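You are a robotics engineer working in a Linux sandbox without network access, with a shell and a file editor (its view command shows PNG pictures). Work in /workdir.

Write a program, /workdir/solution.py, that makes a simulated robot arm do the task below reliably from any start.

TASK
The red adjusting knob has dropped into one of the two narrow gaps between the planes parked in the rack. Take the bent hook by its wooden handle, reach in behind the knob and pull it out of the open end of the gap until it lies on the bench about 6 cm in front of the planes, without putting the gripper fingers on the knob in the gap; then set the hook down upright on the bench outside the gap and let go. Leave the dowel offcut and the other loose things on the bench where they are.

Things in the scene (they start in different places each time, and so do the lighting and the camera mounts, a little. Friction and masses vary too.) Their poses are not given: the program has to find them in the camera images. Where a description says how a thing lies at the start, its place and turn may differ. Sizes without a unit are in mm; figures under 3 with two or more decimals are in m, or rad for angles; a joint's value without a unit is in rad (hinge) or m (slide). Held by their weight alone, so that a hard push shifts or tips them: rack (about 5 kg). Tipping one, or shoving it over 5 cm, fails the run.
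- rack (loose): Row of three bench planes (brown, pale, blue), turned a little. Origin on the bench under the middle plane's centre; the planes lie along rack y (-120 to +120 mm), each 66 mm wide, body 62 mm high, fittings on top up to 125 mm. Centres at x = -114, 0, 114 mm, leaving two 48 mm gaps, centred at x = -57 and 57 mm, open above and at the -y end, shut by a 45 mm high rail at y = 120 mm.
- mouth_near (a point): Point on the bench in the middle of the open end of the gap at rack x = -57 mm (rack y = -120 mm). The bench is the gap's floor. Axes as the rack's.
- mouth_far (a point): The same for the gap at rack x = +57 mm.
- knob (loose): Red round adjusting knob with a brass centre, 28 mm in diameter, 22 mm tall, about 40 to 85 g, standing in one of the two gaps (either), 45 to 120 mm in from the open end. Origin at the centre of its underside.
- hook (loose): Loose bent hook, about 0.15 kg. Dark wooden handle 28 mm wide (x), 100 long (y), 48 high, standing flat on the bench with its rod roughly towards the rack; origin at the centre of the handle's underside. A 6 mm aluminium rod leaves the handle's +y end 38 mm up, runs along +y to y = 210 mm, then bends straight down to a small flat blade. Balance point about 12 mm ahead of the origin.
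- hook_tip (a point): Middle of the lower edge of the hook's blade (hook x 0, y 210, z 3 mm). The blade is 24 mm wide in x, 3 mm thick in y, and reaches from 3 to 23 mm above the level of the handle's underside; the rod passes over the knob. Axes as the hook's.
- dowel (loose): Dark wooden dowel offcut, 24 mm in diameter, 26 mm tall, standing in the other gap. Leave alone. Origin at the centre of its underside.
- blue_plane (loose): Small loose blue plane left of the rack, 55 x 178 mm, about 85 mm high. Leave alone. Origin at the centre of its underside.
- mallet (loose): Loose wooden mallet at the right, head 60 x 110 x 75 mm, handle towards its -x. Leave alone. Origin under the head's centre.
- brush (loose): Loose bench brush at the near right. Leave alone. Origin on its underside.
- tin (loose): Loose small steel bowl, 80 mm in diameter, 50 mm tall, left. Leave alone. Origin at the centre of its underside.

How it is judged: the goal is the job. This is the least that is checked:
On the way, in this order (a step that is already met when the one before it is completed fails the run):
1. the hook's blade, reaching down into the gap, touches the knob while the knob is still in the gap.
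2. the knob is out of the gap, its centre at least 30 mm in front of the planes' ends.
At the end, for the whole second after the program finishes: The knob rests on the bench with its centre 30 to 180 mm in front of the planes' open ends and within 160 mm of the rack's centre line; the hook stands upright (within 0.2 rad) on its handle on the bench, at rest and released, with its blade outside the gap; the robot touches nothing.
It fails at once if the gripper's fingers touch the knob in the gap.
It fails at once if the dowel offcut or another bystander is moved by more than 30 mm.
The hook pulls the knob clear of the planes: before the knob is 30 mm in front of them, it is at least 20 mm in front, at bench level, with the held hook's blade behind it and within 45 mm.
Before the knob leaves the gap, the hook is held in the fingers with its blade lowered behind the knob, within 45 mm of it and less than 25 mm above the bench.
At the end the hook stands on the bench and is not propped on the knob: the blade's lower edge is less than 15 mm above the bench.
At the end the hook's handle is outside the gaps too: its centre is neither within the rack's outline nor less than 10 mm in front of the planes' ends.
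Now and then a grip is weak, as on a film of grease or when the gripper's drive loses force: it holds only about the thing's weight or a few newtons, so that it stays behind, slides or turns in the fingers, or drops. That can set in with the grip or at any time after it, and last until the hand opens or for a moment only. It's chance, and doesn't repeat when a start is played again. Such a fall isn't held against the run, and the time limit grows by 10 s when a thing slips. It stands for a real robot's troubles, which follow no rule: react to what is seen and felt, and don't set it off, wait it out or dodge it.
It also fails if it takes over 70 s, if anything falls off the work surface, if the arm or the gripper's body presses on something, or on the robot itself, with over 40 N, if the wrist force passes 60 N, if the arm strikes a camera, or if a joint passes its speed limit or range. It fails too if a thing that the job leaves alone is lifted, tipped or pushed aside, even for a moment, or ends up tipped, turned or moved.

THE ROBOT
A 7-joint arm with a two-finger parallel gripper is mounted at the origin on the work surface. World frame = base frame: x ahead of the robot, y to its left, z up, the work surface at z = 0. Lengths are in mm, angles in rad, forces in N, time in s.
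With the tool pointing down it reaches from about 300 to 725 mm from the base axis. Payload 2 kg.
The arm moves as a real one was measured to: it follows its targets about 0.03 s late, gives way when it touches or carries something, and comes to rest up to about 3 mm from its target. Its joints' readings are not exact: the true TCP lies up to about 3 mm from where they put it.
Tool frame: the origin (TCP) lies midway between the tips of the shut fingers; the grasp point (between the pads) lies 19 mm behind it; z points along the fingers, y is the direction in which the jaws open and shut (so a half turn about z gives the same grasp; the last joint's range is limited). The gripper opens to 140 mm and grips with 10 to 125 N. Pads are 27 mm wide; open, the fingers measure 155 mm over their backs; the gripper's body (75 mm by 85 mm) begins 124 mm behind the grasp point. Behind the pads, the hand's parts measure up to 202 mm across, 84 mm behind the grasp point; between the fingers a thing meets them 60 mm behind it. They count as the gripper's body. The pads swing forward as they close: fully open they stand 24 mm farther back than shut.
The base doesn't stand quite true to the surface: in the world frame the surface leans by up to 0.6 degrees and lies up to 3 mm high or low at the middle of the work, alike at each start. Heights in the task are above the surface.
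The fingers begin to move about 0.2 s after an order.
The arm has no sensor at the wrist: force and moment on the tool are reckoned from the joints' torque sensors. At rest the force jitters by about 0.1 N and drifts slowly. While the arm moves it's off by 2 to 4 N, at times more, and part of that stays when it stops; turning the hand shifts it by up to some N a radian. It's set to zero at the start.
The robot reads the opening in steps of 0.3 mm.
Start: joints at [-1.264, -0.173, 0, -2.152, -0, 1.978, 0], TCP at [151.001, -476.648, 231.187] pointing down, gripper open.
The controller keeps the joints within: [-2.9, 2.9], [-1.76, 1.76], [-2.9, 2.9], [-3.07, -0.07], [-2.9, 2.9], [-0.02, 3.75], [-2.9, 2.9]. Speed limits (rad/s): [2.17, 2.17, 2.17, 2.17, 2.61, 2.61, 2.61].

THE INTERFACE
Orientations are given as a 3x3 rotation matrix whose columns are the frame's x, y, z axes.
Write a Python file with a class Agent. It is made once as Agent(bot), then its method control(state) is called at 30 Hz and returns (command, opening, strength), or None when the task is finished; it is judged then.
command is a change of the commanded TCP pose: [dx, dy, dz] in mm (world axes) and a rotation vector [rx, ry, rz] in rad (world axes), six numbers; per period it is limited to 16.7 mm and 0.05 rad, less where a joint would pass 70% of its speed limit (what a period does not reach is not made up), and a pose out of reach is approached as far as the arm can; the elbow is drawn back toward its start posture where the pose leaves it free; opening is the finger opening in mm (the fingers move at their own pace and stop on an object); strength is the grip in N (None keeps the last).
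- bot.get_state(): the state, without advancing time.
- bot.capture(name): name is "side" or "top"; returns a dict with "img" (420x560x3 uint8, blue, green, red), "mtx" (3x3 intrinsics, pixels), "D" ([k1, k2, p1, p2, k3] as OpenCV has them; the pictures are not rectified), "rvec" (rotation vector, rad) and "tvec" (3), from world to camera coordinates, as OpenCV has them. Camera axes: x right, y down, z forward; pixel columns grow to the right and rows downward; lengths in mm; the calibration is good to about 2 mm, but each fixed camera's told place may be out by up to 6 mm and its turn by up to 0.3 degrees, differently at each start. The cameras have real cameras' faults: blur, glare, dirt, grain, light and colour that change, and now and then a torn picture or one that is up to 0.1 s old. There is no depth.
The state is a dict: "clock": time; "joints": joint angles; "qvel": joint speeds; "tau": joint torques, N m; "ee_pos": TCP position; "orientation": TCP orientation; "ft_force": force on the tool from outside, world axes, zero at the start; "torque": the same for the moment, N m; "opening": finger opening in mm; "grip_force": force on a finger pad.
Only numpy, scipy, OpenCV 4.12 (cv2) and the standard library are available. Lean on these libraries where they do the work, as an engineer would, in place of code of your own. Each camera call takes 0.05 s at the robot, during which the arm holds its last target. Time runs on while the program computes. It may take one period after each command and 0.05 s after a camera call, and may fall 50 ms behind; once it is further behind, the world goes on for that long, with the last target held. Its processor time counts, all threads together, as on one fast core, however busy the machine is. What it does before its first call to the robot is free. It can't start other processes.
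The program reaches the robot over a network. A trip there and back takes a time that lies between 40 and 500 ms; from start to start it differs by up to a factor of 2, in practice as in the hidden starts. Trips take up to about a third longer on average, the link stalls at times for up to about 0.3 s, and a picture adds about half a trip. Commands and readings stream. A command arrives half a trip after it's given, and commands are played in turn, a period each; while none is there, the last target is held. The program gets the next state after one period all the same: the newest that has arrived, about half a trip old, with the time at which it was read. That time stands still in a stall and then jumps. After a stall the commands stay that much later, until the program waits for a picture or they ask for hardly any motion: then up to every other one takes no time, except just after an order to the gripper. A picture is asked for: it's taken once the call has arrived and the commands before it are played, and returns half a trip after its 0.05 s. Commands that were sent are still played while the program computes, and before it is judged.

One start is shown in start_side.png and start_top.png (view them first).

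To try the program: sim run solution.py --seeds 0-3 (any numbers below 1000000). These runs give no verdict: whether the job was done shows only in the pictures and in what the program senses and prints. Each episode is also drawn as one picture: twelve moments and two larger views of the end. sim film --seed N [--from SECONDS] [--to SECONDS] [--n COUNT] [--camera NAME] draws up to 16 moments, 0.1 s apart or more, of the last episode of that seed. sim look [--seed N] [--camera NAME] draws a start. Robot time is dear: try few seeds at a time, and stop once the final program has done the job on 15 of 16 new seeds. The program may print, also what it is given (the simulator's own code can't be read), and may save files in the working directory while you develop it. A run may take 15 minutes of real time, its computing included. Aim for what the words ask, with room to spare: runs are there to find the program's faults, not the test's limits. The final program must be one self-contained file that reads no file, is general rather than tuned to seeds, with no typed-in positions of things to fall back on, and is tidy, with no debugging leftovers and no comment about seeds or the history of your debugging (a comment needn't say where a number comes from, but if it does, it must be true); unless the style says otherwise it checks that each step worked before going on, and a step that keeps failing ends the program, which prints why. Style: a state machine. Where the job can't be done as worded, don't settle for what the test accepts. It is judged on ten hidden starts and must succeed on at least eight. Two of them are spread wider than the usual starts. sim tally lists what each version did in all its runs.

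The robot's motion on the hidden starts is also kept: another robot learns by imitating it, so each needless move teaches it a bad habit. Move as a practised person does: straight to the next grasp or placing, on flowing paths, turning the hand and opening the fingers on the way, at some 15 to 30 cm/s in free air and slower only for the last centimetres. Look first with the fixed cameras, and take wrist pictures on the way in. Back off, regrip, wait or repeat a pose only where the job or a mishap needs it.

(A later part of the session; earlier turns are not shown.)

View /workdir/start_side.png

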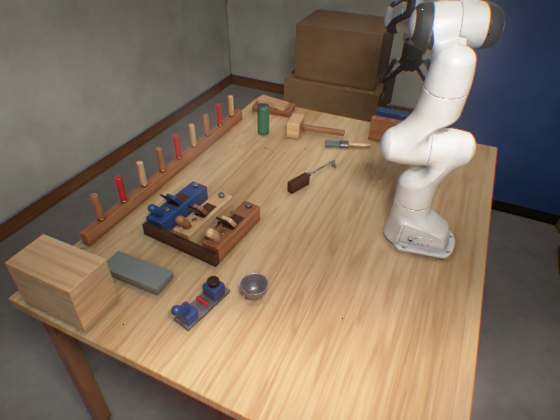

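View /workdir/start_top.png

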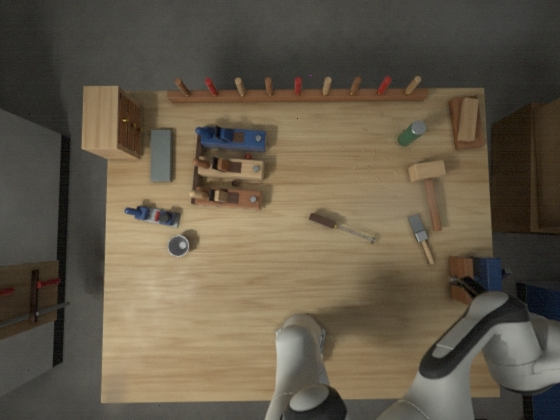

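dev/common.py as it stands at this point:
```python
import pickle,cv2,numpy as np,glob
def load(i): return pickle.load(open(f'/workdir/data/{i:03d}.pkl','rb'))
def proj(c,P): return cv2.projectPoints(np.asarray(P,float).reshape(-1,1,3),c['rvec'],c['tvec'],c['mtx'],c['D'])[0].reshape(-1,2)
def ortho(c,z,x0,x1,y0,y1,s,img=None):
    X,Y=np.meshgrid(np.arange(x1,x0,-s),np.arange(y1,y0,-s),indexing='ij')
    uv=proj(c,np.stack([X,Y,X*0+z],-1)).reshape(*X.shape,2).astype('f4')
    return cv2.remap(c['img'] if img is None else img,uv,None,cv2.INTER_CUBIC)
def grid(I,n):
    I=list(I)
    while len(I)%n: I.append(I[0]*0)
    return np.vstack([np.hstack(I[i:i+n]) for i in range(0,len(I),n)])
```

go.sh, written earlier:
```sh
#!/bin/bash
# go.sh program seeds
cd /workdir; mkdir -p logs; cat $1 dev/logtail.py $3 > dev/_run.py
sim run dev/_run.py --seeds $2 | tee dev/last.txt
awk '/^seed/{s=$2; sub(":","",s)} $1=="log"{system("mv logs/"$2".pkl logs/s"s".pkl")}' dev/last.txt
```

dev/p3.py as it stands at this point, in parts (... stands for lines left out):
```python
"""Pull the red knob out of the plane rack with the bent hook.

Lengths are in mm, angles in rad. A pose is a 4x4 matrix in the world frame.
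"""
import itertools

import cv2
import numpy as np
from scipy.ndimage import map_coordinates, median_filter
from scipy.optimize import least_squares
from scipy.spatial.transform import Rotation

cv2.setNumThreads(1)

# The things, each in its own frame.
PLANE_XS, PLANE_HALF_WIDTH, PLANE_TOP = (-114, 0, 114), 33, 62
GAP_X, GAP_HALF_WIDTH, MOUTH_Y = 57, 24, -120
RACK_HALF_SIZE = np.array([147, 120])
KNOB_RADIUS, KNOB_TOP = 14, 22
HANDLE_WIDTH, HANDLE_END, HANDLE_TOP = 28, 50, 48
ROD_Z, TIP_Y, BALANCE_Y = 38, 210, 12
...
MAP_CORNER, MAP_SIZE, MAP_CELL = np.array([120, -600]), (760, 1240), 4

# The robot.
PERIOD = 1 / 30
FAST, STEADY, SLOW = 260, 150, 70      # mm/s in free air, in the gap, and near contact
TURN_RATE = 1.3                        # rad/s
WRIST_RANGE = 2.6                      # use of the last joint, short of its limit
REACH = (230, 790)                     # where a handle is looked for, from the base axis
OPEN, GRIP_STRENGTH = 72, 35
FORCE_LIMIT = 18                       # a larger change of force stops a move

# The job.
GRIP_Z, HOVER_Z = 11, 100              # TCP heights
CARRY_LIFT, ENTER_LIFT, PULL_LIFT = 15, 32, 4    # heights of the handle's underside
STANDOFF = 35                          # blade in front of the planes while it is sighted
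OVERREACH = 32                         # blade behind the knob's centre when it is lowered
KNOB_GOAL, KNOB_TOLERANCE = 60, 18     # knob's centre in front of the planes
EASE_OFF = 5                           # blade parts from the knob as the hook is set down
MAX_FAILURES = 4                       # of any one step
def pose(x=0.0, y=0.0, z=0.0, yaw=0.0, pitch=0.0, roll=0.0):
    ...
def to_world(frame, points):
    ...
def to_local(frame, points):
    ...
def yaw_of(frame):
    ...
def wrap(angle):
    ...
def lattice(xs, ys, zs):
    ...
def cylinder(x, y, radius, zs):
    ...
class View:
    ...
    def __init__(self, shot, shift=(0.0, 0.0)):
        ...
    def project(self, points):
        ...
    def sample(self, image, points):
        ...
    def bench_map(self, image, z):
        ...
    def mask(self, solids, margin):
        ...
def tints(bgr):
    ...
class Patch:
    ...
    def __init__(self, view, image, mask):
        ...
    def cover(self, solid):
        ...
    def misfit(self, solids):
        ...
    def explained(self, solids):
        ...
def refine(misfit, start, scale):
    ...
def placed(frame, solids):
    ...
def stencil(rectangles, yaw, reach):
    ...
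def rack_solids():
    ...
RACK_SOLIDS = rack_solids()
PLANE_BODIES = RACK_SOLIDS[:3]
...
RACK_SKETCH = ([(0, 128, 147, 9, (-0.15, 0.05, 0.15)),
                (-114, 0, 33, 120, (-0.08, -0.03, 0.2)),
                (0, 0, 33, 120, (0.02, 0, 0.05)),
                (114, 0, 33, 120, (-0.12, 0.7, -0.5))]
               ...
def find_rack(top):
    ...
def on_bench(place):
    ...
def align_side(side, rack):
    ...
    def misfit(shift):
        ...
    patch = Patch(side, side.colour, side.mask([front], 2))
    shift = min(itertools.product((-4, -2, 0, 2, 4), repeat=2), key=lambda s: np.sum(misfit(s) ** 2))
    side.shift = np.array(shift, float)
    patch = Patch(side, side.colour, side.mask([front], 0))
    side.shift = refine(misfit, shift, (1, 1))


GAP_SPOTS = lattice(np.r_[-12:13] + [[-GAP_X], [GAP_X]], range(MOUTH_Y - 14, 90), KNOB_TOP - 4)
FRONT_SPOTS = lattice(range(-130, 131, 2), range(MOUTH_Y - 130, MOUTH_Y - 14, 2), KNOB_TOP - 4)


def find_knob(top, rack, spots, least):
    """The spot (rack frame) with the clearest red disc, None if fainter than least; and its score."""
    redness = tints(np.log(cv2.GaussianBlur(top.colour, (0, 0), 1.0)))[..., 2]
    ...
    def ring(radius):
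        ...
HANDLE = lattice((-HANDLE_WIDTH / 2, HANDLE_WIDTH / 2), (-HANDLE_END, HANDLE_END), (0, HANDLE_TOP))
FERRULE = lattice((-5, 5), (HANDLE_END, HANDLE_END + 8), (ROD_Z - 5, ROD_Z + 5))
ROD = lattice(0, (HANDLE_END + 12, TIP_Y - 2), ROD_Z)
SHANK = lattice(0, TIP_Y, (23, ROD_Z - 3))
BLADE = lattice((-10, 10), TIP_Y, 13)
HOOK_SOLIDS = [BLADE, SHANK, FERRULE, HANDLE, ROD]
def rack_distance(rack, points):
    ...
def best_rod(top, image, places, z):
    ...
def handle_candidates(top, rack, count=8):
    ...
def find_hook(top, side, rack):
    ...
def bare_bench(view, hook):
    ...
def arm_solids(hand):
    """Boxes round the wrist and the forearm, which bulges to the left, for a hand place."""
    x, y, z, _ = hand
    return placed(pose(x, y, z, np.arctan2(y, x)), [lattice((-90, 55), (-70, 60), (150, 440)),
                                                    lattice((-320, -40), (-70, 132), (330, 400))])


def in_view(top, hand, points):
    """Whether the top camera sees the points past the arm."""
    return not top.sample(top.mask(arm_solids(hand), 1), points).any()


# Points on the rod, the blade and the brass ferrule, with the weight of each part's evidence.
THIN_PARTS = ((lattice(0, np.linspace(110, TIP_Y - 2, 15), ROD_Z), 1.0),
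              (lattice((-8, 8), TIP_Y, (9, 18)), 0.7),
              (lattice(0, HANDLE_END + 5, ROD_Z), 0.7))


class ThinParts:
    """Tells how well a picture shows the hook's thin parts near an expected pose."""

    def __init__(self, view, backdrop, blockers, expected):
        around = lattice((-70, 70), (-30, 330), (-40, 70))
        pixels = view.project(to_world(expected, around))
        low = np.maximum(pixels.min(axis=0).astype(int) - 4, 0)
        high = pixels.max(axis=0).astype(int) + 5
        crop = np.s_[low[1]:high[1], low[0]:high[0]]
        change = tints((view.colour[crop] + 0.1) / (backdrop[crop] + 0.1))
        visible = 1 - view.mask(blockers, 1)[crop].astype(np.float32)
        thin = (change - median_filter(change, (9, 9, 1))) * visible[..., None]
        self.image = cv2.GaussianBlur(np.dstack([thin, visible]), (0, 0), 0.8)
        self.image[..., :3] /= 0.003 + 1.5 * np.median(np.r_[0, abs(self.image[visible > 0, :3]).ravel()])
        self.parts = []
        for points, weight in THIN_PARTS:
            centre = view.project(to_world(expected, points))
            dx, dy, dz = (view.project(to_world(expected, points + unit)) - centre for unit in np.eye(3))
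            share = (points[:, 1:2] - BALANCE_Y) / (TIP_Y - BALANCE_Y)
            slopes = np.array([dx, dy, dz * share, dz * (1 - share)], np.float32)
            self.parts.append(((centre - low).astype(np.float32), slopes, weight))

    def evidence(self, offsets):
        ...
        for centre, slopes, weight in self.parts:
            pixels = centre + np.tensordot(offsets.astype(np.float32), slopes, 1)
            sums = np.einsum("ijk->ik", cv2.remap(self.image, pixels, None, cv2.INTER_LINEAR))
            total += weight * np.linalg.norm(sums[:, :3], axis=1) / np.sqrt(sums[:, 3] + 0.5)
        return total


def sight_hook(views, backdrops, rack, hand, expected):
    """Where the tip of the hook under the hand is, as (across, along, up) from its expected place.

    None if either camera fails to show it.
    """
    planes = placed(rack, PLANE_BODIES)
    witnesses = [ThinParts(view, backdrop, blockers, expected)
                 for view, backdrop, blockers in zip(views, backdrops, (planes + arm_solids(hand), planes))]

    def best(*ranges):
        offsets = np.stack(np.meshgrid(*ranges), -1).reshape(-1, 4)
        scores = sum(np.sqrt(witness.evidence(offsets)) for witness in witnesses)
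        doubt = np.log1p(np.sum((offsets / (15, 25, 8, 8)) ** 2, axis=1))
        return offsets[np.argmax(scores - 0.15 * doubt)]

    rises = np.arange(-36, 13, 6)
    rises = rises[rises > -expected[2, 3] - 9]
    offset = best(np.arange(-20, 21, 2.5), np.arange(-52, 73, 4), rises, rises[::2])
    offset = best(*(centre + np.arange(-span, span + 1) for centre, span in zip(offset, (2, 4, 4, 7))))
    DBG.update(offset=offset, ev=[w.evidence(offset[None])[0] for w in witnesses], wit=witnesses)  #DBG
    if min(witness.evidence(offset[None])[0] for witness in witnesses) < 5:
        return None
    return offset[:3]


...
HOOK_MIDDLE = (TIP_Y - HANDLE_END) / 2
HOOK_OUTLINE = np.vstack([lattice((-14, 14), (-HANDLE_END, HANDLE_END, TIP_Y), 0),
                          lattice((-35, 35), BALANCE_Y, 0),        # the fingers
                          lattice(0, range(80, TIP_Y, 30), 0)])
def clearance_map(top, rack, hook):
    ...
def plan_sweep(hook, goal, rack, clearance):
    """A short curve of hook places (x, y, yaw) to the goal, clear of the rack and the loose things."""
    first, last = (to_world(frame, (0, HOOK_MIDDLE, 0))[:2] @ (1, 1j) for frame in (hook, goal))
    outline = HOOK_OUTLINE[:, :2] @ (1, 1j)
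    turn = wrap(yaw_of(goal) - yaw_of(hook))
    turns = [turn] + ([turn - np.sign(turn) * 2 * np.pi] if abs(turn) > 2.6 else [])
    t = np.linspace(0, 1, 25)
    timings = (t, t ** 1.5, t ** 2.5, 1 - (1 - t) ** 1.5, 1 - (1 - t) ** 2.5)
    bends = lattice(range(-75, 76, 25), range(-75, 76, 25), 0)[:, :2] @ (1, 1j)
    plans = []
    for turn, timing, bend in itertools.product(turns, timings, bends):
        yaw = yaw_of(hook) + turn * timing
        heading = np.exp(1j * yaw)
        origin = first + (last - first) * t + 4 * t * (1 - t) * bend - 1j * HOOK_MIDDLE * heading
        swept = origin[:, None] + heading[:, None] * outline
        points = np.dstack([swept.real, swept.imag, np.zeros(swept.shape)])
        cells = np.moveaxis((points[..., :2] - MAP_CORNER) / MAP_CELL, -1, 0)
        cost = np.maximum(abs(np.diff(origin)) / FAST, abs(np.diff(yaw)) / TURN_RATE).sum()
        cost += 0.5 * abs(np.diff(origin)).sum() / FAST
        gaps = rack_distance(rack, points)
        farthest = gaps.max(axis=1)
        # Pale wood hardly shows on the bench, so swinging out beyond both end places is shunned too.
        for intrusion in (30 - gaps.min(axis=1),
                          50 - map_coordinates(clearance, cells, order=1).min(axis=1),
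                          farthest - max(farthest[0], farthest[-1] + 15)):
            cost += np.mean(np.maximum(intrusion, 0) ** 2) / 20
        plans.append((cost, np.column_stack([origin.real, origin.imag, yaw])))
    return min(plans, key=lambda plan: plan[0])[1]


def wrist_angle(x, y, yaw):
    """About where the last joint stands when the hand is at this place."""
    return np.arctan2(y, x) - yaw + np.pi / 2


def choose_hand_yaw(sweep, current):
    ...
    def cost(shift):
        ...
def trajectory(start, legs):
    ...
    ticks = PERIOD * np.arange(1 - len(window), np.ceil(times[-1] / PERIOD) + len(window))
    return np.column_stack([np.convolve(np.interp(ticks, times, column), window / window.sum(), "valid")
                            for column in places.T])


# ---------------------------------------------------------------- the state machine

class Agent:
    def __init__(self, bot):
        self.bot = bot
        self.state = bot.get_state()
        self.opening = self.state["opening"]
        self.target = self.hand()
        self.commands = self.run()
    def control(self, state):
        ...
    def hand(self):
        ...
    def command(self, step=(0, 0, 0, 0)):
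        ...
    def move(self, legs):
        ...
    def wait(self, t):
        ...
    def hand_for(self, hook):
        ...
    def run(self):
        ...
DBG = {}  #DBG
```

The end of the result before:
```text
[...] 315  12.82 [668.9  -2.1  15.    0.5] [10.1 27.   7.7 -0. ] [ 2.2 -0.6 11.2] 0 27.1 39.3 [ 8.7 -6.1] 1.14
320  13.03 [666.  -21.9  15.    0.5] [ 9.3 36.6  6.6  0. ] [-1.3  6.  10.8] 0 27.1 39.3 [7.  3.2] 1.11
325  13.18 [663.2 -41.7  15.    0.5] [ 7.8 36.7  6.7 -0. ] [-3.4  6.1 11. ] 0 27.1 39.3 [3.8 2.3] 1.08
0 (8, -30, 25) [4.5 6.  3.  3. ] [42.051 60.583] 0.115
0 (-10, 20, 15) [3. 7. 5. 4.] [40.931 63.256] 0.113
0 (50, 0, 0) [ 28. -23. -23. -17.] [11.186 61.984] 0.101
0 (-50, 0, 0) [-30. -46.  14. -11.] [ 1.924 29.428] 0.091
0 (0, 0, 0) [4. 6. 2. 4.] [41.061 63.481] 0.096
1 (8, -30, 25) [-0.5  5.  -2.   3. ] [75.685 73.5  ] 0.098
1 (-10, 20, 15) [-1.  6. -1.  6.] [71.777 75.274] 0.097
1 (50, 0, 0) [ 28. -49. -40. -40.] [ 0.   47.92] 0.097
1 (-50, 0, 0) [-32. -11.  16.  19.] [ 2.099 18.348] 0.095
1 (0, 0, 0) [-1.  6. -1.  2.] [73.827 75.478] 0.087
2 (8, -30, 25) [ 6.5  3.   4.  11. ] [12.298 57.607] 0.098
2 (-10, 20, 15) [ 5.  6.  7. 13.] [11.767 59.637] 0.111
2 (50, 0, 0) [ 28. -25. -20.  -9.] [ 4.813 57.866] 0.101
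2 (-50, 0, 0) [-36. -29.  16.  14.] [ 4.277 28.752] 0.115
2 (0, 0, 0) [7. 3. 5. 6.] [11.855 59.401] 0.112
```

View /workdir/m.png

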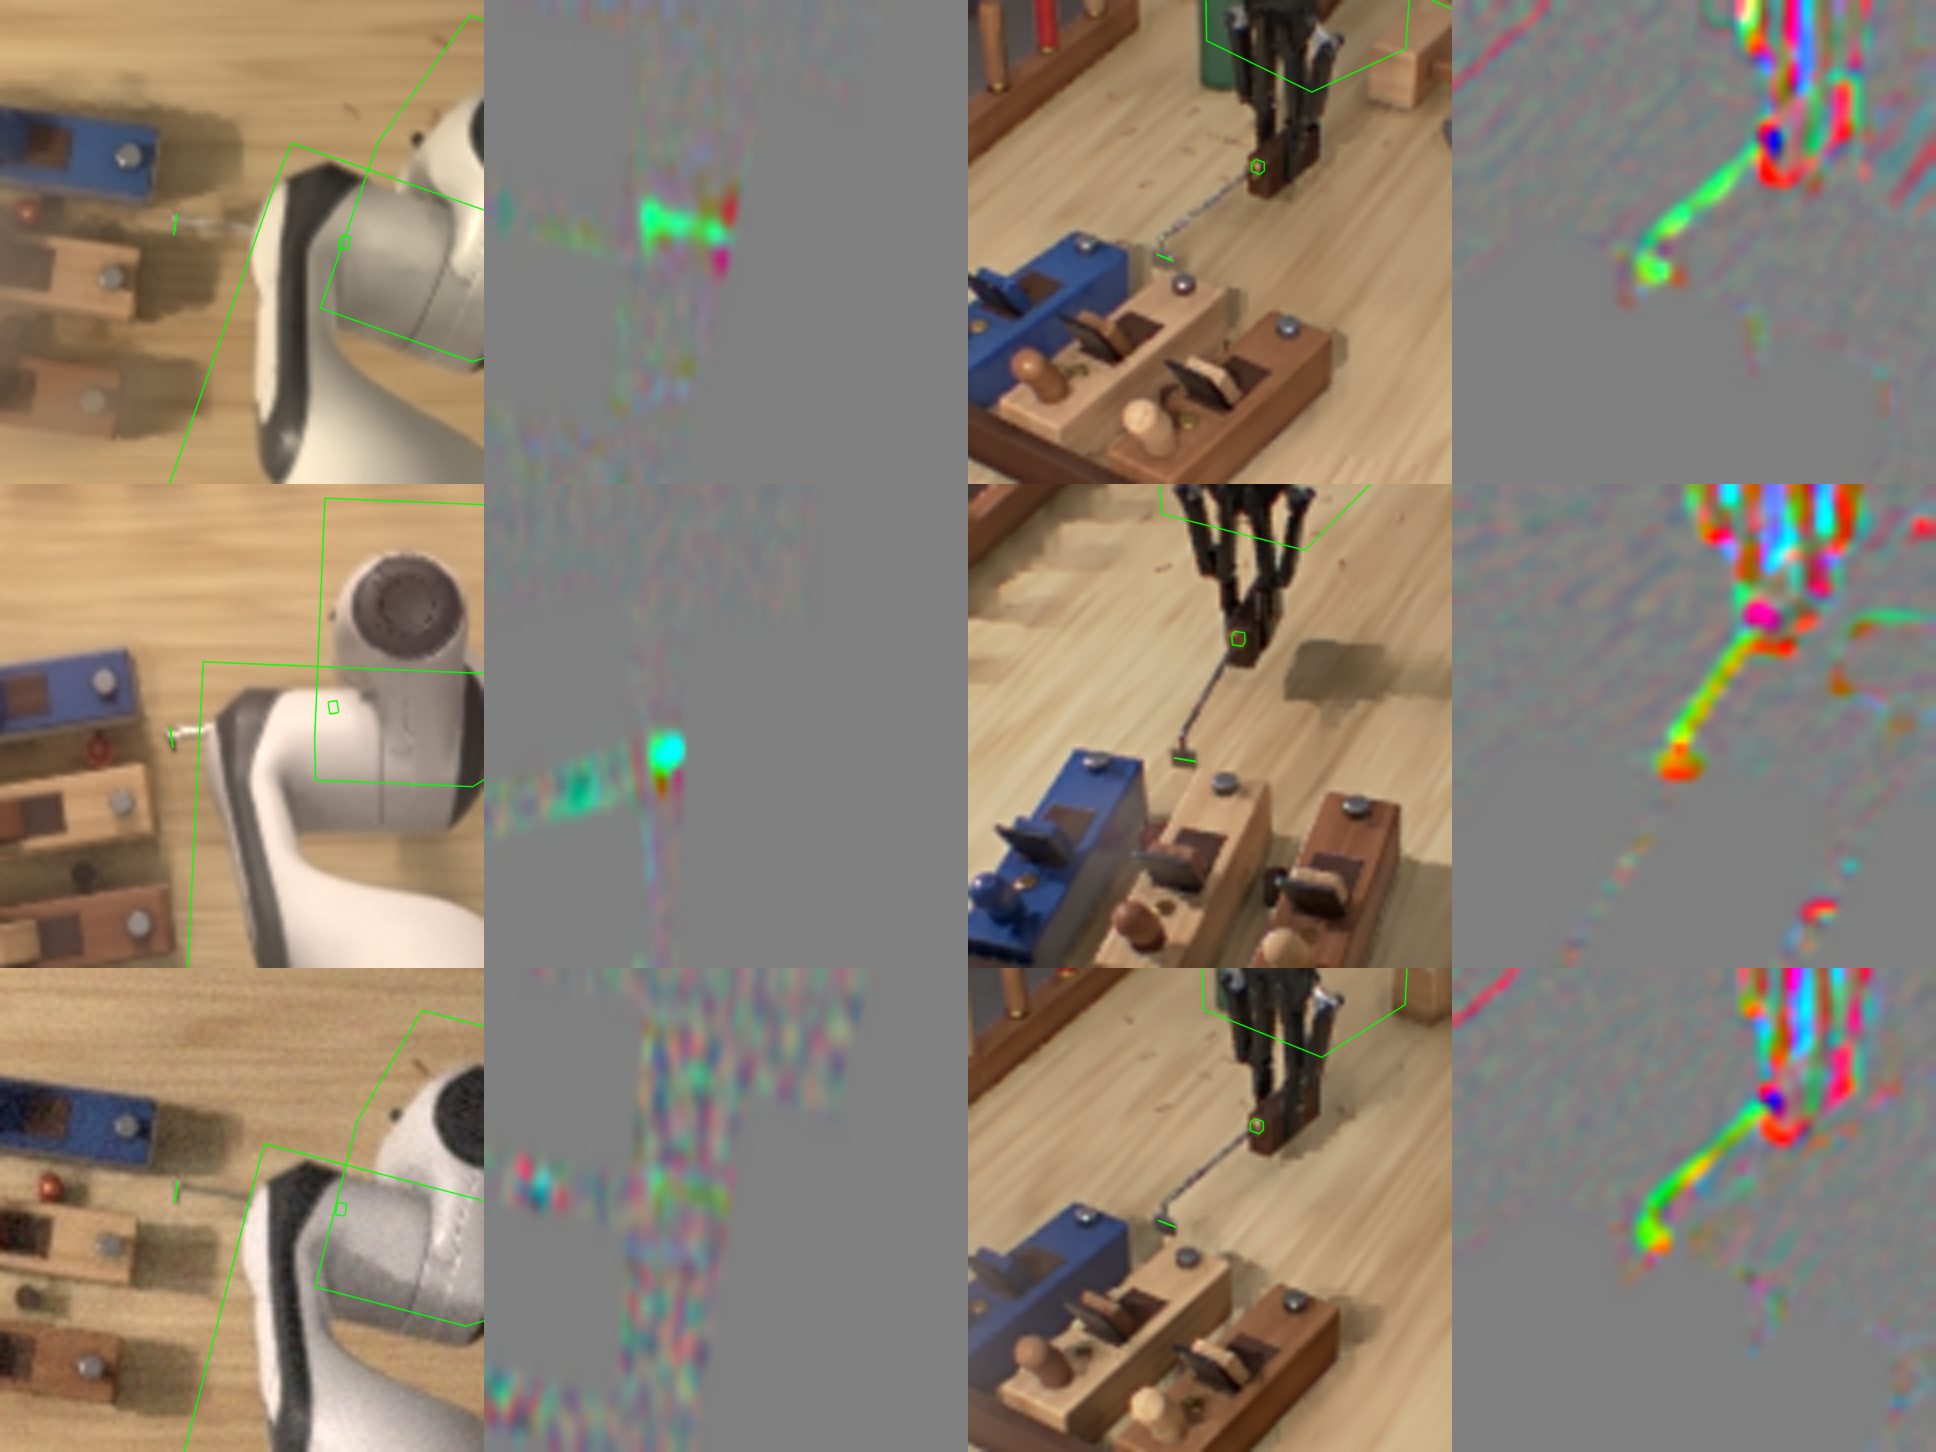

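```bash
cd /workdir; python3 - <<'E'
s=open('dev/p3.py').read()
def rep(a,b):
    global s
    assert a in s,a
    s=s.replace(a,b)
def between(a,b,new):
    global s
    i=s.index(a);j=s.index(b,i);s=s[:i]+new+s[j:]
between('"""Pull the red','import itertools','''"""Pull the red knob out of the plane rack with the bent hook.

The job runs LOOK -> REACH -> GRIP -> CARRY -> AIM -> ENTER -> PULL -> RELEASE -> FINISH.
A hook that has slipped in the fingers is taken afresh in RESEAT; after any other mishap,
WITHDRAW puts it down and clears the cameras' view for a new LOOK.

Lengths are in mm, angles in rad. A pose is a 4x4 matrix in the world frame. The hand always
points down; its place is (x, y, z, yaw), with the jaws closing along its own x.
""" 
import enum
'''.replace('""" \n','"""\n'))
between("OPEN, GRIP_STRENGTH","\n\n# ------",'''OPEN, AJAR = 72, 44                    # finger openings
FIRM, GENTLE = 35, 10                  # grip strengths, N
FORCE_LIMIT = 16                       # a larger change of force stops a move, N

# The job.
GRIP_Z, HOVER_Z = 10, 100              # TCP heights
CARRY_LIFT, ENTER_LIFT, PULL_LIFT = 15, 31, 4    # so low that a slipping hook stays between the pads
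STANDOFF = 45                          # least distance of the blade from the planes while aiming
OVERREACH = 31                         # blade behind the knob's centre when it is lowered
FINGER_ROOM = 24                       # least distance of the TCP from the planes' ends
KNOB_GOAL, KNOB_TOLERANCE = 60, 15     # knob's centre in front of the planes
EASE_OFF = 5                           # blade parts from the knob as the hook is set down
MAX_FAILURES = 4                       # of any one step
''')
rep("lattice((-320, -40), (-70, 132), (330, 400))])","FOREARM])")
rep('''    return placed(pose(x, y, z, np.arctan2(y, x)), [lattice((-90, 55), (-70, 60), (150, 440)),
                                                    FOREARM])''','''    wrist = lattice((-90, 55), (-70, 60), (150, 440))
    forearm = np.vstack([lattice((-120, -40), (-70, 138), (330, 400)), lattice(-320, (-70, 115), (400, 480))])
    return placed(pose(x, y, z, np.arctan2(y, x)), [wrist, forearm])''')
between("GAP_SPOTS =","\n\n# ------",'''def gap_spots(*gap_xs):
    """Places in the rack's frame where the knob may stand in these gaps."""
    return lattice(np.add.outer(gap_xs, range(-12, 13)), range(MOUTH_Y - KNOB_RADIUS, 90), 0)


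FRONT_SPOTS = lattice(range(-130, 131, 2), range(MOUTH_Y - 130, MOUTH_Y - KNOB_RADIUS, 2), 0)


def reddest_disc(top, rack, spots):
    """The spot (rack frame) that looks most like the knob, and how strongly."""
    redness = tints(np.log(cv2.GaussianBlur(top.colour, (0, 0), 1.0)))[..., 2]
    redness = cv2.morphologyEx(redness, cv2.MORPH_CLOSE, np.ones((3, 3)))      # bridges the rod
    redness = np.maximum(cv2.GaussianBlur(redness, (0, 0), 0.7), 0)
    level = rack @ pose(z=KNOB_TOP - 4)
    centres = top.project(to_world(level, spots))

    def around(offsets):
        pixels = centres[:, None] + top.project(to_world(level, spots[0] + offsets)) - centres[0]
        return cv2.remap(redness, pixels.astype(np.float32), None, cv2.INTER_LINEAR)

    inside = around(np.vstack([cylinder(0, 0, radius, [0]) for radius in (5, 9)])).mean(axis=1)
    outside = around(cylinder(0, 0, KNOB_RADIUS + 7, [0])).mean(axis=1)
    along_gap = around(lattice(0, (-25, 25), 0)).max(axis=1)       # tells it from a plane's side
    scores = inside - (outside + along_gap) / 2
    best = np.argmax(scores)
    DBG.update(knob=scores[best], knob2=scores[np.linalg.norm(spots - spots[best], axis=1) > 30].max(initial=0))  #DBG
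    return spots[best], scores[best]
''')
between("# Points on the rod","class ThinParts",'''# Points on the rod, the blade and the brass ferrule.
THIN_PARTS = (lattice(0, np.linspace(110, TIP_Y - 2, 15), ROD_Z),
              lattice((-8, 8), TIP_Y, (9, 18)),
              lattice(0, HANDLE_END + 5, ROD_Z))


''')
rep("for points, weight in THIN_PARTS","for points in THIN_PARTS")
rep("slopes, weight))","slopes))")
between("        total = 0\n","\n\ndef sight_hook",'''        tint = []
        for centre, slopes in self.parts:
            pixels = centre + np.tensordot(offsets.astype(np.float32), slopes, 1)
            sums = np.einsum("ijk->ik", cv2.remap(self.image, pixels, None, cv2.INTER_LINEAR))
            tint.append(sums[:, :3] / np.sqrt(sums[:, 3:] + 0.5))
        rod, blade, ferrule = tint
        brassy = np.maximum(ferrule[:, 0] - ferrule[:, 1], 0)
        return np.linalg.norm(rod, axis=1) + 0.7 * np.linalg.norm(blade, axis=1) + 0.5 * brassy
''')
rep("None if either camera fails to show it.","None if the pictures don't show it.")
rep("if min(witness.evidence(offset[None])[0] for witness in witnesses) < 5:","if sum(witness.evidence(offset[None])[0] for witness in witnesses) < 18:")
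rep("    return offset[:3]\n","    return offset[:3].astype(float)\n")
rep('''    origin.imag''' if False else "def wrist_angle","def wrist_angle")
between("class Agent:","DBG = {}",'''class Step(enum.Enum):
    LOOK = enum.auto()
    REACH = enum.auto()
    GRIP = enum.auto()
    CARRY = enum.auto()
    AIM = enum.auto()
    ENTER = enum.auto()
    PULL = enum.auto()
    RELEASE = enum.auto()
    FINISH = enum.auto()
    RESEAT = enum.auto()
    WITHDRAW = enum.auto()
    GIVE_UP = enum.auto()
    END = enum.auto()


class StepFailed(Exception):
    """A step's check has failed; carries the step that puts it right."""

    def __init__(self, reason, remedy=Step.WITHDRAW):
        super().__init__(reason)
        self.remedy = remedy


class Agent:
    """Each step is a generator that yields one command per period and returns the next step."""

    def __init__(self, bot):
        self.bot = bot
        self.state = bot.get_state()
        self.home = self.target = self.hand()      # target: the commanded hand place
        self.opening, self.strength = self.state["opening"], FIRM
        self.rack = self.hook = None               # poses as the top camera sees them
        self.knob = None                           # in the rack's frame
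        self.knob_redness = None                   # how strongly it showed at first
        self.backdrops = self.side_shift = self.clearance = None
        self.held = None                           # the hook's pose in the hand
        self.bias = np.zeros(3)                    # from the top camera's positions to the arm's
        self.commands = self.run()

    def control(self, state):
        self.state = state
        return next(self.commands, None)

    def run(self):
        handlers = {Step.LOOK: self.look, Step.REACH: self.reach, Step.GRIP: self.grip,
                    Step.CARRY: self.carry, Step.AIM: self.aim, Step.ENTER: self.enter,
                    Step.PULL: self.pull, Step.RELEASE: self.release, Step.FINISH: self.finish,
                    Step.RESEAT: self.reseat, Step.WITHDRAW: self.withdraw, Step.GIVE_UP: self.give_up}
        failures = dict.fromkeys(Step, 0)
        step = Step.LOOK
        while step is not Step.END:
            self.step_name = step.name  #DBG
            try:
                step = yield from handlers[step]()
            except StepFailed as failure:
                failures[step] += 1
                hopeless = failures[step] >= MAX_FAILURES or failure.remedy is Step.GIVE_UP
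                print(f"{self.state['clock']:.1f} s, {step.name}: {failure}" + ("; giving up" if hopeless else ""))
                step = Step.GIVE_UP if hopeless else failure.remedy

    # ------------------------------------------------------------ the steps of the job

    def look(self):
        """Finds rack, hook and knob, with the arm out of the way."""
        top, side = self.view("top"), self.view("side")
        yield self.command()
        rack = find_rack(top)
        if rack is None:
            raise StepFailed("the rack is not to be seen", Step.LOOK)
        align_side(side, rack)
        hook = find_hook(top, side, rack)
        if hook is None:
            raise StepFailed("no upright hook is to be seen", Step.LOOK)
        self.rack, self.hook = rack, hook
        if not self.locate_knob(top):
            raise StepFailed("the knob is not to be seen", Step.LOOK)
        print("look", rack[:2, 3], round(yaw_of(rack), 3), hook[:2, 3], round(yaw_of(hook), 3), self.knob[:2], *[f"{k}={np.round(DBG[k], 2)!s}" for k in ("rack_score", "rack_expl", "opts", "hook_expl", "knob", "knob2")])  #DBG
        if self.knob_is_out() and self.hook_is_out():
            return self.done()
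        self.side_shift = side.shift
        self.backdrops = [bare_bench(view, hook) for view in (top, side)]
        self.clearance = clearance_map(top, rack, hook)
        return Step.REACH

    def reach(self):
        """Brings the open fingers down on either side of the handle."""
        x, y, _ = to_world(self.hook, (0, self.grip_y(), 0)) + self.bias
        yaw = choose_hand_yaw(self.sweep_to(self.in_lane(MOUTH_Y - STANDOFF, 0)), self.target[3])
        self.opening = OPEN
        yield from self.move([((x, y, HOVER_Z, yaw), FAST), ((x, y, GRIP_Z + 25, yaw), STEADY),
                              ((x, y, GRIP_Z, yaw), SLOW)])
        return Step.GRIP

    def grip(self):
        """Closes on the handle, which the pads centre and square as it stands on the bench."""
        self.strength = FIRM
        yield from self.set_fingers(0)
        if not self.holding():
            raise StepFailed(f"the fingers closed to {self.state['opening']:.0f} mm, not on the upright handle")
        hand = self.hand()
        if hand[2] > GRIP_Z + 8:
            raise StepFailed("the hand did not come down to the handle")
        along = to_local(self.hook, hand[:3] - self.bias)[1]
        half_turns = np.rint((yaw_of(self.hook) - hand[3]) / np.pi)
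        self.held = pose(yaw=np.pi * half_turns) @ pose(0, -along, -hand[2])
        return Step.PULL if self.blade_is_behind_knob() else Step.CARRY

    def carry(self):
        """Swings the hook, just clear of the bench, into line with the gap."""
        sweep = self.sweep_to(self.aiming_pose())
        low = ENTER_LIFT if self.hook_is_engaged() or self.knob[1] < MOUTH_Y + KNOB_RADIUS else CARRY_LIFT
        lifts = np.interp(np.linspace(0, 1, len(sweep)), (0.7, 1), (low, ENTER_LIFT))
        places = np.array([self.target] + [self.hand_for(pose(x, y, lift, yaw))
                                           for (x, y, yaw), lift in zip(sweep, lifts)])
        places[:, 3] = np.unwrap(places[:, 3])
        speed = STEADY if self.hook_is_engaged() else FAST
        yield from self.move([(self.target + (0, 0, low, 0), SLOW)] + [(place, speed) for place in places[2:]])
        yield from self.wait(0.1)
        return Step.AIM

    def aim(self):
        """Sights the blade in the same pictures as the gap, so that the cameras' errors cancel."""
        side, top = self.view("side"), self.view("top")
        yield self.command()
        self.check_grip()
        offset = self.locate_hook(top, side, self.held_pose())
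        if offset is None:
            raise StepFailed("the held hook is not to be seen", Step.RESEAT)
        across, along, up = offset
        self.bias = self.bias - across * self.hook[:3, 0]
        self.held = self.held @ pose(y=along)
        if abs(up) > 8:
            raise StepFailed(f"the hook has slipped: its blade is {up:+.0f} mm off in height", Step.RESEAT)
        deepest = self.hand_for(self.in_lane(self.knob[1] + OVERREACH, 0))[:3] - self.bias
        if rack_distance(self.rack, deepest) < FINGER_ROOM:
            raise StepFailed("the hook is held too short to reach the knob", Step.RESEAT)
        return Step.ENTER

    def enter(self):
        """Reaches in over the knob and lowers the blade behind it."""
        behind = self.knob[1] + OVERREACH
        yield from self.move(self.lane_legs((self.front() - 20, ENTER_LIFT, STEADY),
                                            (behind, ENTER_LIFT, STEADY), (behind, PULL_LIFT, SLOW)))
        return Step.PULL

    def pull(self):
        """Draws the knob out to its place and sets the hook down there, just clear of it."""
        touch = self.knob[1] + KNOB_RADIUS
        end = MOUTH_Y - KNOB_GOAL + KNOB_RADIUS
        yield from self.move(self.lane_legs((max(touch - 5, end + 15), PULL_LIFT, SLOW),
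                                            (end + 15, PULL_LIFT, STEADY), (end, PULL_LIFT, SLOW),
                                            (end + EASE_OFF, -1, SLOW / 2)))
        return Step.RELEASE

    def release(self):
        """Opens the fingers and, before the hand leaves the handle, sees whether the knob has come."""
        yield from self.set_fingers(OPEN)
        if self.state["opening"] < AJAR:
            raise StepFailed("the fingers did not open", Step.RELEASE)
        self.hook = self.held_pose()
        self.hook[2, 3] = 0
        top = self.view("top")
        if self.locate_knob(top) and not self.knob_is_out():
            seen = self.locate_hook(top, self.view("side"), self.hook) is not None
            raise StepFailed("the knob has not come all the way", Step.RESEAT if seen else Step.WITHDRAW)
        return Step.FINISH

    def finish(self):
        """Lifts the hand off, back far enough to uncover the knob, and checks the result."""
        rim = to_world(self.hook, cylinder(0, TIP_Y - KNOB_RADIUS - EASE_OFF, KNOB_RADIUS + 4, [KNOB_TOP]))
        clear = self.target_at(HANDLE_TOP + 10)
        for back in range(0, 161, 10):
            place = self.target_at(HOVER_Z) - back * self.hook[:, 1]
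            if in_view(self.top, place, rim):
                break
        yield from self.move([(clear, STEADY), (place, FAST)])
        side, top = self.view("side"), self.view("top")
        yield self.command()
        if not (self.locate_knob(top) and self.knob_is_out()):
            raise StepFailed("the knob is not seen in its place")
        if self.locate_hook(top, side, self.hook) is None or not self.hook_is_out():
            raise StepFailed("the hook is not seen standing outside the gap")
        return self.done()

    def done(self):
        print(f"Done: the knob lies {MOUTH_Y - self.knob[1]:.0f} mm in front of the planes, the hook is set down.")
        return Step.END

    # ------------------------------------------------------------ the steps after a mishap

    def reseat(self):
        """Stands the hook on the bench and slides the fingers back to their place on its handle."""
        yield from self.put_down(AJAR)
        slide = self.grip_y() - to_local(self.hook, self.target[:3] - self.bias)[1]
        yield from self.move([(self.target_at(GRIP_Z) + slide * self.hook[:, 1], SLOW)])
        return Step.GRIP

    def withdraw(self):
        """Leaves the hook on the bench and takes the arm out of the cameras' view."""
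        yield from self.put_down(AJAR)
        away = np.r_[self.home[:3], wrist_angle(*self.home[:2], 0) - wrist_angle(*self.target[[0, 1, 3]])]
        yield from self.move([(self.target_at(max(self.target[2], HOVER_Z + 40)), FAST), (away, FAST)],
                             guarded=False)
        return Step.LOOK

    def give_up(self):
        yield from self.put_down(OPEN)
        yield from self.move([(self.target_at(max(self.target[2], HOVER_Z)), STEADY)], guarded=False)
        return Step.END

    def put_down(self, opening):
        """Lowers a held hook in a loosened grip, which lets it settle flat, then opens."""
        if self.opening == 0 and self.holding():
            self.strength = GENTLE
            yield from self.move([(self.target_at(GRIP_Z), SLOW)], guarded=False)
        yield from self.set_fingers(max(opening, self.opening, self.state["opening"] + 15 * (self.opening == 0)))

    # ------------------------------------------------------------ what is where

    def view(self, name):
        if name == "side":
            return View(self.bot.capture(name), self.side_shift)
        self.top = View(self.bot.capture(name))
        return self.top

    def locate_knob(self, top):
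        """Updates the knob's place; False if it doesn't show."""
        if self.knob is None:
            spot, self.knob_redness = reddest_disc(top, self.rack, gap_spots(-GAP_X, GAP_X))
            seen = self.knob_redness > 0.03
        else:
            spots = np.vstack([gap_spots(self.gap_x()), FRONT_SPOTS])
            x, y, _ = abs(to_local(self.hook, to_world(self.rack, spots))).T
            spot, redness = reddest_disc(top, self.rack, spots[(x > HANDLE_WIDTH) | (y > HANDLE_END + 20)])
            seen = redness > 0.25 * self.knob_redness
            print("knob", spot[:2], round(redness / self.knob_redness, 2), round(DBG["knob2"] / self.knob_redness, 2))  #DBG
        if seen:
            self.knob = spot
        return seen

    def locate_hook(self, top, side, expected):
        """Updates the pose of the hook under the hand; returns its tip's offset, or None."""
        offset = sight_hook((top, side), self.backdrops, self.rack, self.hand(), expected)
        print("sight", self.step_name, DBG["offset"], np.round(DBG["ev"]))  #DBG
        self.hook = expected if offset is None else expected @ pose(*offset[:2])
        return offset

    def gap_x(self):
        return np.copysign(GAP_X, self.knob[0])

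    def front(self):
        """The rack y of the foremost of the planes and the knob."""
        return min(MOUTH_Y, self.knob[1] - KNOB_RADIUS)

    def tip(self):
        """The blade's place in the rack's frame."""
        return to_local(self.rack, to_world(self.hook, (0, TIP_Y, 0)))

    def knob_is_out(self):
        return MOUTH_Y - self.knob[1] >= KNOB_GOAL - KNOB_TOLERANCE

    def hook_is_out(self):
        return rack_distance(self.rack, to_world(self.hook, HOOK_OUTLINE)).min() > 5

    def hook_is_engaged(self):
        """Whether the hook reaches into the gap or over the knob, where it can't be swung."""
        x, y, _ = self.tip()
        return (y > self.front() - 10 and abs(x - self.gap_x()) < 2 * GAP_HALF_WIDTH
                and abs(wrap(yaw_of(self.hook) - yaw_of(self.rack))) < 0.4)

    def blade_is_behind_knob(self):
        across, beyond, _ = self.tip() - self.knob
        return self.hook_is_engaged() and beyond > 8 and abs(across) < KNOB_RADIUS

    def in_lane(self, tip_y, lift):
        """The hook's pose in line with the gap and the knob, with its blade at this rack y."""
        leeway = 3 if self.knob[1] + OVERREACH > MOUTH_Y - 5 else np.inf
        x = self.gap_x() + np.clip(self.knob[0] - self.gap_x(), -leeway, leeway)
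        return self.rack @ pose(x, tip_y - TIP_Y, lift)

    def aiming_pose(self):
        """The pose nearest the gap in which the top camera sees the rod's end past the forearm."""
        for standoff in range(STANDOFF, 161, 10):
            hook = self.in_lane(self.front() - standoff, ENTER_LIFT)
            if in_view(self.top, self.hand_for(hook), to_world(hook, lattice((-10, 10), TIP_Y - 40, ROD_Z))):
                break
        return hook

    def sweep_to(self, goal):
        if self.hook_is_engaged():
            turn = wrap(yaw_of(goal) - yaw_of(self.hook))
            return np.array([(*self.hook[:2, 3], yaw_of(self.hook)), (*goal[:2, 3], yaw_of(self.hook) + turn)])
        return plan_sweep(self.hook, goal, self.rack, self.clearance)

    def grip_y(self):
        """Where to hold the handle: at the balance point, or further back for a knob deep in the gap."""
        depth = self.knob[1] + OVERREACH - MOUTH_Y
        return np.clip(TIP_Y - depth - FINGER_ROOM - 20, 15 - HANDLE_END, BALANCE_Y)

    # ------------------------------------------------------------ the arm and the fingers

    def hand(self):
        """The measured hand place; its yaw counts whole turns as the last joint does."""
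        x, y, z = self.state["ee_pos"]
        yaw = yaw_of(self.state["orientation"]) + np.pi / 2
        rough = wrist_angle(x, y, 0) - self.state["joints"][6]
        return np.array([x, y, z, rough + wrap(yaw - rough)])

    def held_pose(self):
        return pose(*-self.bias) @ pose(*self.hand()) @ self.held

    def hand_for(self, hook):
        """The hand place that puts the held hook at a pose."""
        hand = hook @ np.linalg.inv(self.held)
        return np.r_[hand[:3, 3] + self.bias, self.target[3] + wrap(yaw_of(hand) - self.target[3])]

    def lane_legs(self, *stations):
        return [(self.hand_for(self.in_lane(tip_y, lift)), speed) for tip_y, lift, speed in stations]

    def target_at(self, z):
        return np.r_[self.target[:2], z, self.target[3]]

    def holding(self):
        return abs(self.state["opening"] - HANDLE_WIDTH) < 5

    def check_grip(self):
        if not self.holding():
            raise StepFailed("the handle has left its place between the fingers")

    def command(self, change=(0, 0, 0, 0)):
        self.target = self.target + change
        return [*change[:3], 0, 0, change[3]], self.opening, self.strength

    def wait(self, seconds):
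        for _ in range(round(seconds / PERIOD)):
            yield self.command()

    def set_fingers(self, opening):
        """Orders an opening and waits until the fingers are well on their way open, or have shut."""
        self.opening = opening
        readings = {}
        for _ in range(round(2.5 / PERIOD)):
            width = readings[self.state["clock"]] = self.state["opening"]
            still = len(readings) > 2 and np.ptp(list(readings.values())[-3:]) < 0.5
            if width > opening - 8 if opening else still and (width < 3 or self.state["grip_force"] > 0.5):
                return
            yield self.command()

    def move(self, legs, guarded=True):
        """Follows the legs. Guarded, it fails on losing the hook, or backs off and fails on a push."""
        calm = self.state["ft_force"]
        places = trajectory(self.target, legs)
        for count, place in enumerate(places[1:], 2):
            yield self.command(place - self.target)
            if guarded and np.linalg.norm(self.state["ft_force"] - calm) > FORCE_LIMIT:
                yield from self.back_off(places[:count])
                raise StepFailed("something is in the way")
            if guarded and self.opening == 0:
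                self.check_grip()

    def back_off(self, travelled):
        """Returns along the travelled path to a little before the place where the hand is held up."""
        distances = np.linalg.norm(travelled[:, :3] - self.state["ee_pos"], axis=1)
        before = np.flatnonzero(distances[:np.argmin(distances)] > 12)
        yield from self.move([(place, FAST) for place in travelled[before.max(initial=0):][::-1]], guarded=False)


''')
rep("        self.backdrops = self.side_shift = self.clearance = None\n","        self.top = None                            # the latest view from above\n        self.backdrops = self.clearance = None\n        self.side_shift = (0.0, 0.0)\n")
open('dev/main.py','w').write(s)
E
cd dev; python3 - <<'E'
from common import *
for i in range(12):
    d=load(i)
    for c in('top','side'):
        I=[cv2.GaussianBlur(k['img'][...,1].astype('f4'),(0,0),1) for k in d[c]];I=[a/a.mean() for a in I]
        print(i,c,[(round(float(np.median(e)),3),round(float(e.max()),3)) for e in (abs(I[a]-I[b]).mean(1) for a,b in((0,1),(1,2)))],end=' ')
    print()
E
cd ..; dev/go.sh dev/main.py 0-5 | grep -v drawn
```

```text
0 top [(0.005, 0.009), (0.006, 0.013)] 0 side [(0.004, 0.005), (0.004, 0.006)] 
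1 top [(0.039, 0.073), (0.034, 0.075)] 1 side [(0.003, 0.005), (0.003, 0.006)] 
2 top [(0.002, 0.003), (0.002, 0.003)] 2 side [(0.029, 0.061), (0.03, 0.066)] 
3 top [(0.001, 0.002), (0.002, 0.002)] 3 side [(0.001, 0.001), (0.001, 0.001)] 
4 top [(0.042, 0.076), (0.066, 0.116)] 4 side [(0.039, 0.085), (0.032, 0.065)] 
5 top [(0.001, 0.002), (0.001, 0.002)] 5 side [(0.005, 0.008), (0.005, 0.012)] 
6 top [(0.043, 0.093), (0.038, 0.071)] 6 side [(0.072, 0.106), (0.096, 0.163)] 
7 top [(0.008, 0.017), (0.004, 0.009)] 7 side [(0.011, 0.023), (0.01, 0.022)] 
8 top [(0.091, 0.205), (0.066, 0.133)] 8 side [(0.002, 0.004), (0.002, 0.004)] 
9 top [(0.034, 0.062), (0.123, 0.209)] 9 side [(0.041, 0.085), (0.142, 0.249)] 
10 top [(0.017, 0.03), (0.017, 0.03)] 10 side [(0.014, 0.026), (0.013, 0.023)] 
11 top [(0.005, 0.01), (0.004, 0.01)] 11 side [(0.076, 0.137), (0.079, 0.154)] 
seed 0: ran (15.08 s, 0.42 s of it while the program computed)
  peaks (forces smoothed over 0.04 s; joint_speed as a share of its limit): {'wrist_N': 6.7, 'joint_speed': 0.59}
  printed:
    log b2ce2c
    look [553.24  154.827] -0.145 [ 468.921 -260.46 ] 1.626 [59. -9.] rack_score=0.83 rack_expl=0.89 opts=[13.94  0.16] hook_expl=0.87 knob=0.12 knob2=0.01
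    sight AIM [4. 8. 3. 6.] [37. 64.]
    knob [  46. -182.] 2.18 0.09
    knob [  46. -182.] 2.2 0.1
    sight FINISH [-15. -11.  16.  13.] [87. 93.]
    Done: the knob lies 62 mm in front of the planes, the hook is set down.
seed 1: ran (14.47 s, 0.4 s of it while the program computed)
  peaks (forces smoothed over 0.04 s; joint_speed as a share of its limit): {'wrist_N': 6.77, 'joint_speed': 0.51}
  printed:
    log a0150a
    look [425.838 308.681] 0.14 [ 428.638 -271.016] -0.775 [ 56. -75.] rack_score=0.74 rack_expl=0.83 opts=[2.88 0.15] hook_expl=0.72 knob=0.32 knob2=0.04
    sight AIM [-1.5  3.   0.   3. ] [74. 66.]
    knob [  68. -178.] 0.38 0.07
    knob [  68. -178.] 0.39 0.11
    sight FINISH [-2.5 -1.  16.  -6. ] [112.  78.]
    Done: the knob lies 58 mm in front of the planes, the hook is set down.
seed 2: ran (14.34 s, 0.55 s of it while the program computed)
  peaks (forces smoothed over 0.04 s; joint_speed as a share of its limit): {'wrist_N': 4.55, 'joint_speed': 0.41}
  printed:
    log a7560f
    look [530.077 225.055] -0.116 [ 600.311 -266.435] 0.075 [ 54. -30.] rack_score=0.8 rack_expl=0.79 opts=[3.6  0.59] hook_expl=0.73 knob=0.3 knob2=0.06
    sight AIM [6. 1. 3. 6.] [12. 54.]
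    knob [  44. -182.] 0.92 0.1
    knob [  44. -180.] 1.02 0.09
    sight FINISH [ -9. -12.  13.  13.] [34. 84.]
    Done: the knob lies 60 mm in front of the planes, the hook is set down.
seed 3: ran (15.34 s, 0.42 s of it while the program computed)
  peaks (forces smoothed over 0.04 s; joint_speed as a share of its limit): {'wrist_N': 4.98, 'joint_speed': 0.5}
  printed:
    log 7bd5ee
    look [484.502 186.985] 0.028 [504.821 -79.792] 2.453 [ 59. -70.] rack_score=0.72 rack_expl=0.84 opts=[4.22 0.21] hook_expl=0.64 knob=0.36 knob2=0.04
    sight AIM [-1. -6.  6.  3.] [31. 45.]
    knob [  74. -182.] 0.58 0.05
    knob [  74. -184.] 0.58 0.06
    sight FINISH [  8.5 -15.    5.   -7. ] [50. 47.]
    Done: the knob lies 64 mm in front of the planes, the hook is set down.
seed 4: ran (17.22 s, 0.54 s of it while the program computed)
  peaks (forces smoothed over 0.04 s; joint_speed as a share of its limit): {'wrist_N': 4.17, 'joint_speed': 0.45}
  printed:
    log 875b4c
    look [603.354 287.302] -0.127 [627.354 -73.057] 1.259 [ 60. -40.] rack_score=0.67 rack_expl=0.8 opts=[11.53  0.29] hook_expl=0.76 knob=0.35 knob2=0.05
    sight AIM [-6. -6.  1.  2.] [24. 21.]
    knob [  74. -180.] 0.71 0.09
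    knob [  72. -182.] 0.75 0.05
    sight FINISH [  6.5 -15.    7.   -9. ] [71. 27.]
    Done: the knob lies 62 mm in front of the planes, the hook is set down.
seed 5: ran (16.28 s, 0.55 s of it while the program computed)
  peaks (forces smoothed over 0.04 s; joint_speed as a share of its limit): {'wrist_N': 6.09, 'joint_speed': 0.52}
  printed:
    log 888dc7
    look [553.564 254.164] -0.065 [ 617.864 -187.888] 1.641 [-60. -51.] rack_score=0.73 rack_expl=0.87 opts=[3.45 0.4 ] hook_expl=0.69 knob=0.3 knob2=0.02
    sight AIM [-1. -2. -2.  3.] [44. 62.]
    knob [ -72. -180.] 0.48 0.07
    knob [ -72. -180.] 0.59 0.07
    sight FINISH [-12. -12.  16.  13.] [64. 90.]
    Done: the knob lies 60 mm in front of the planes, the hook is set down.
6 run
```

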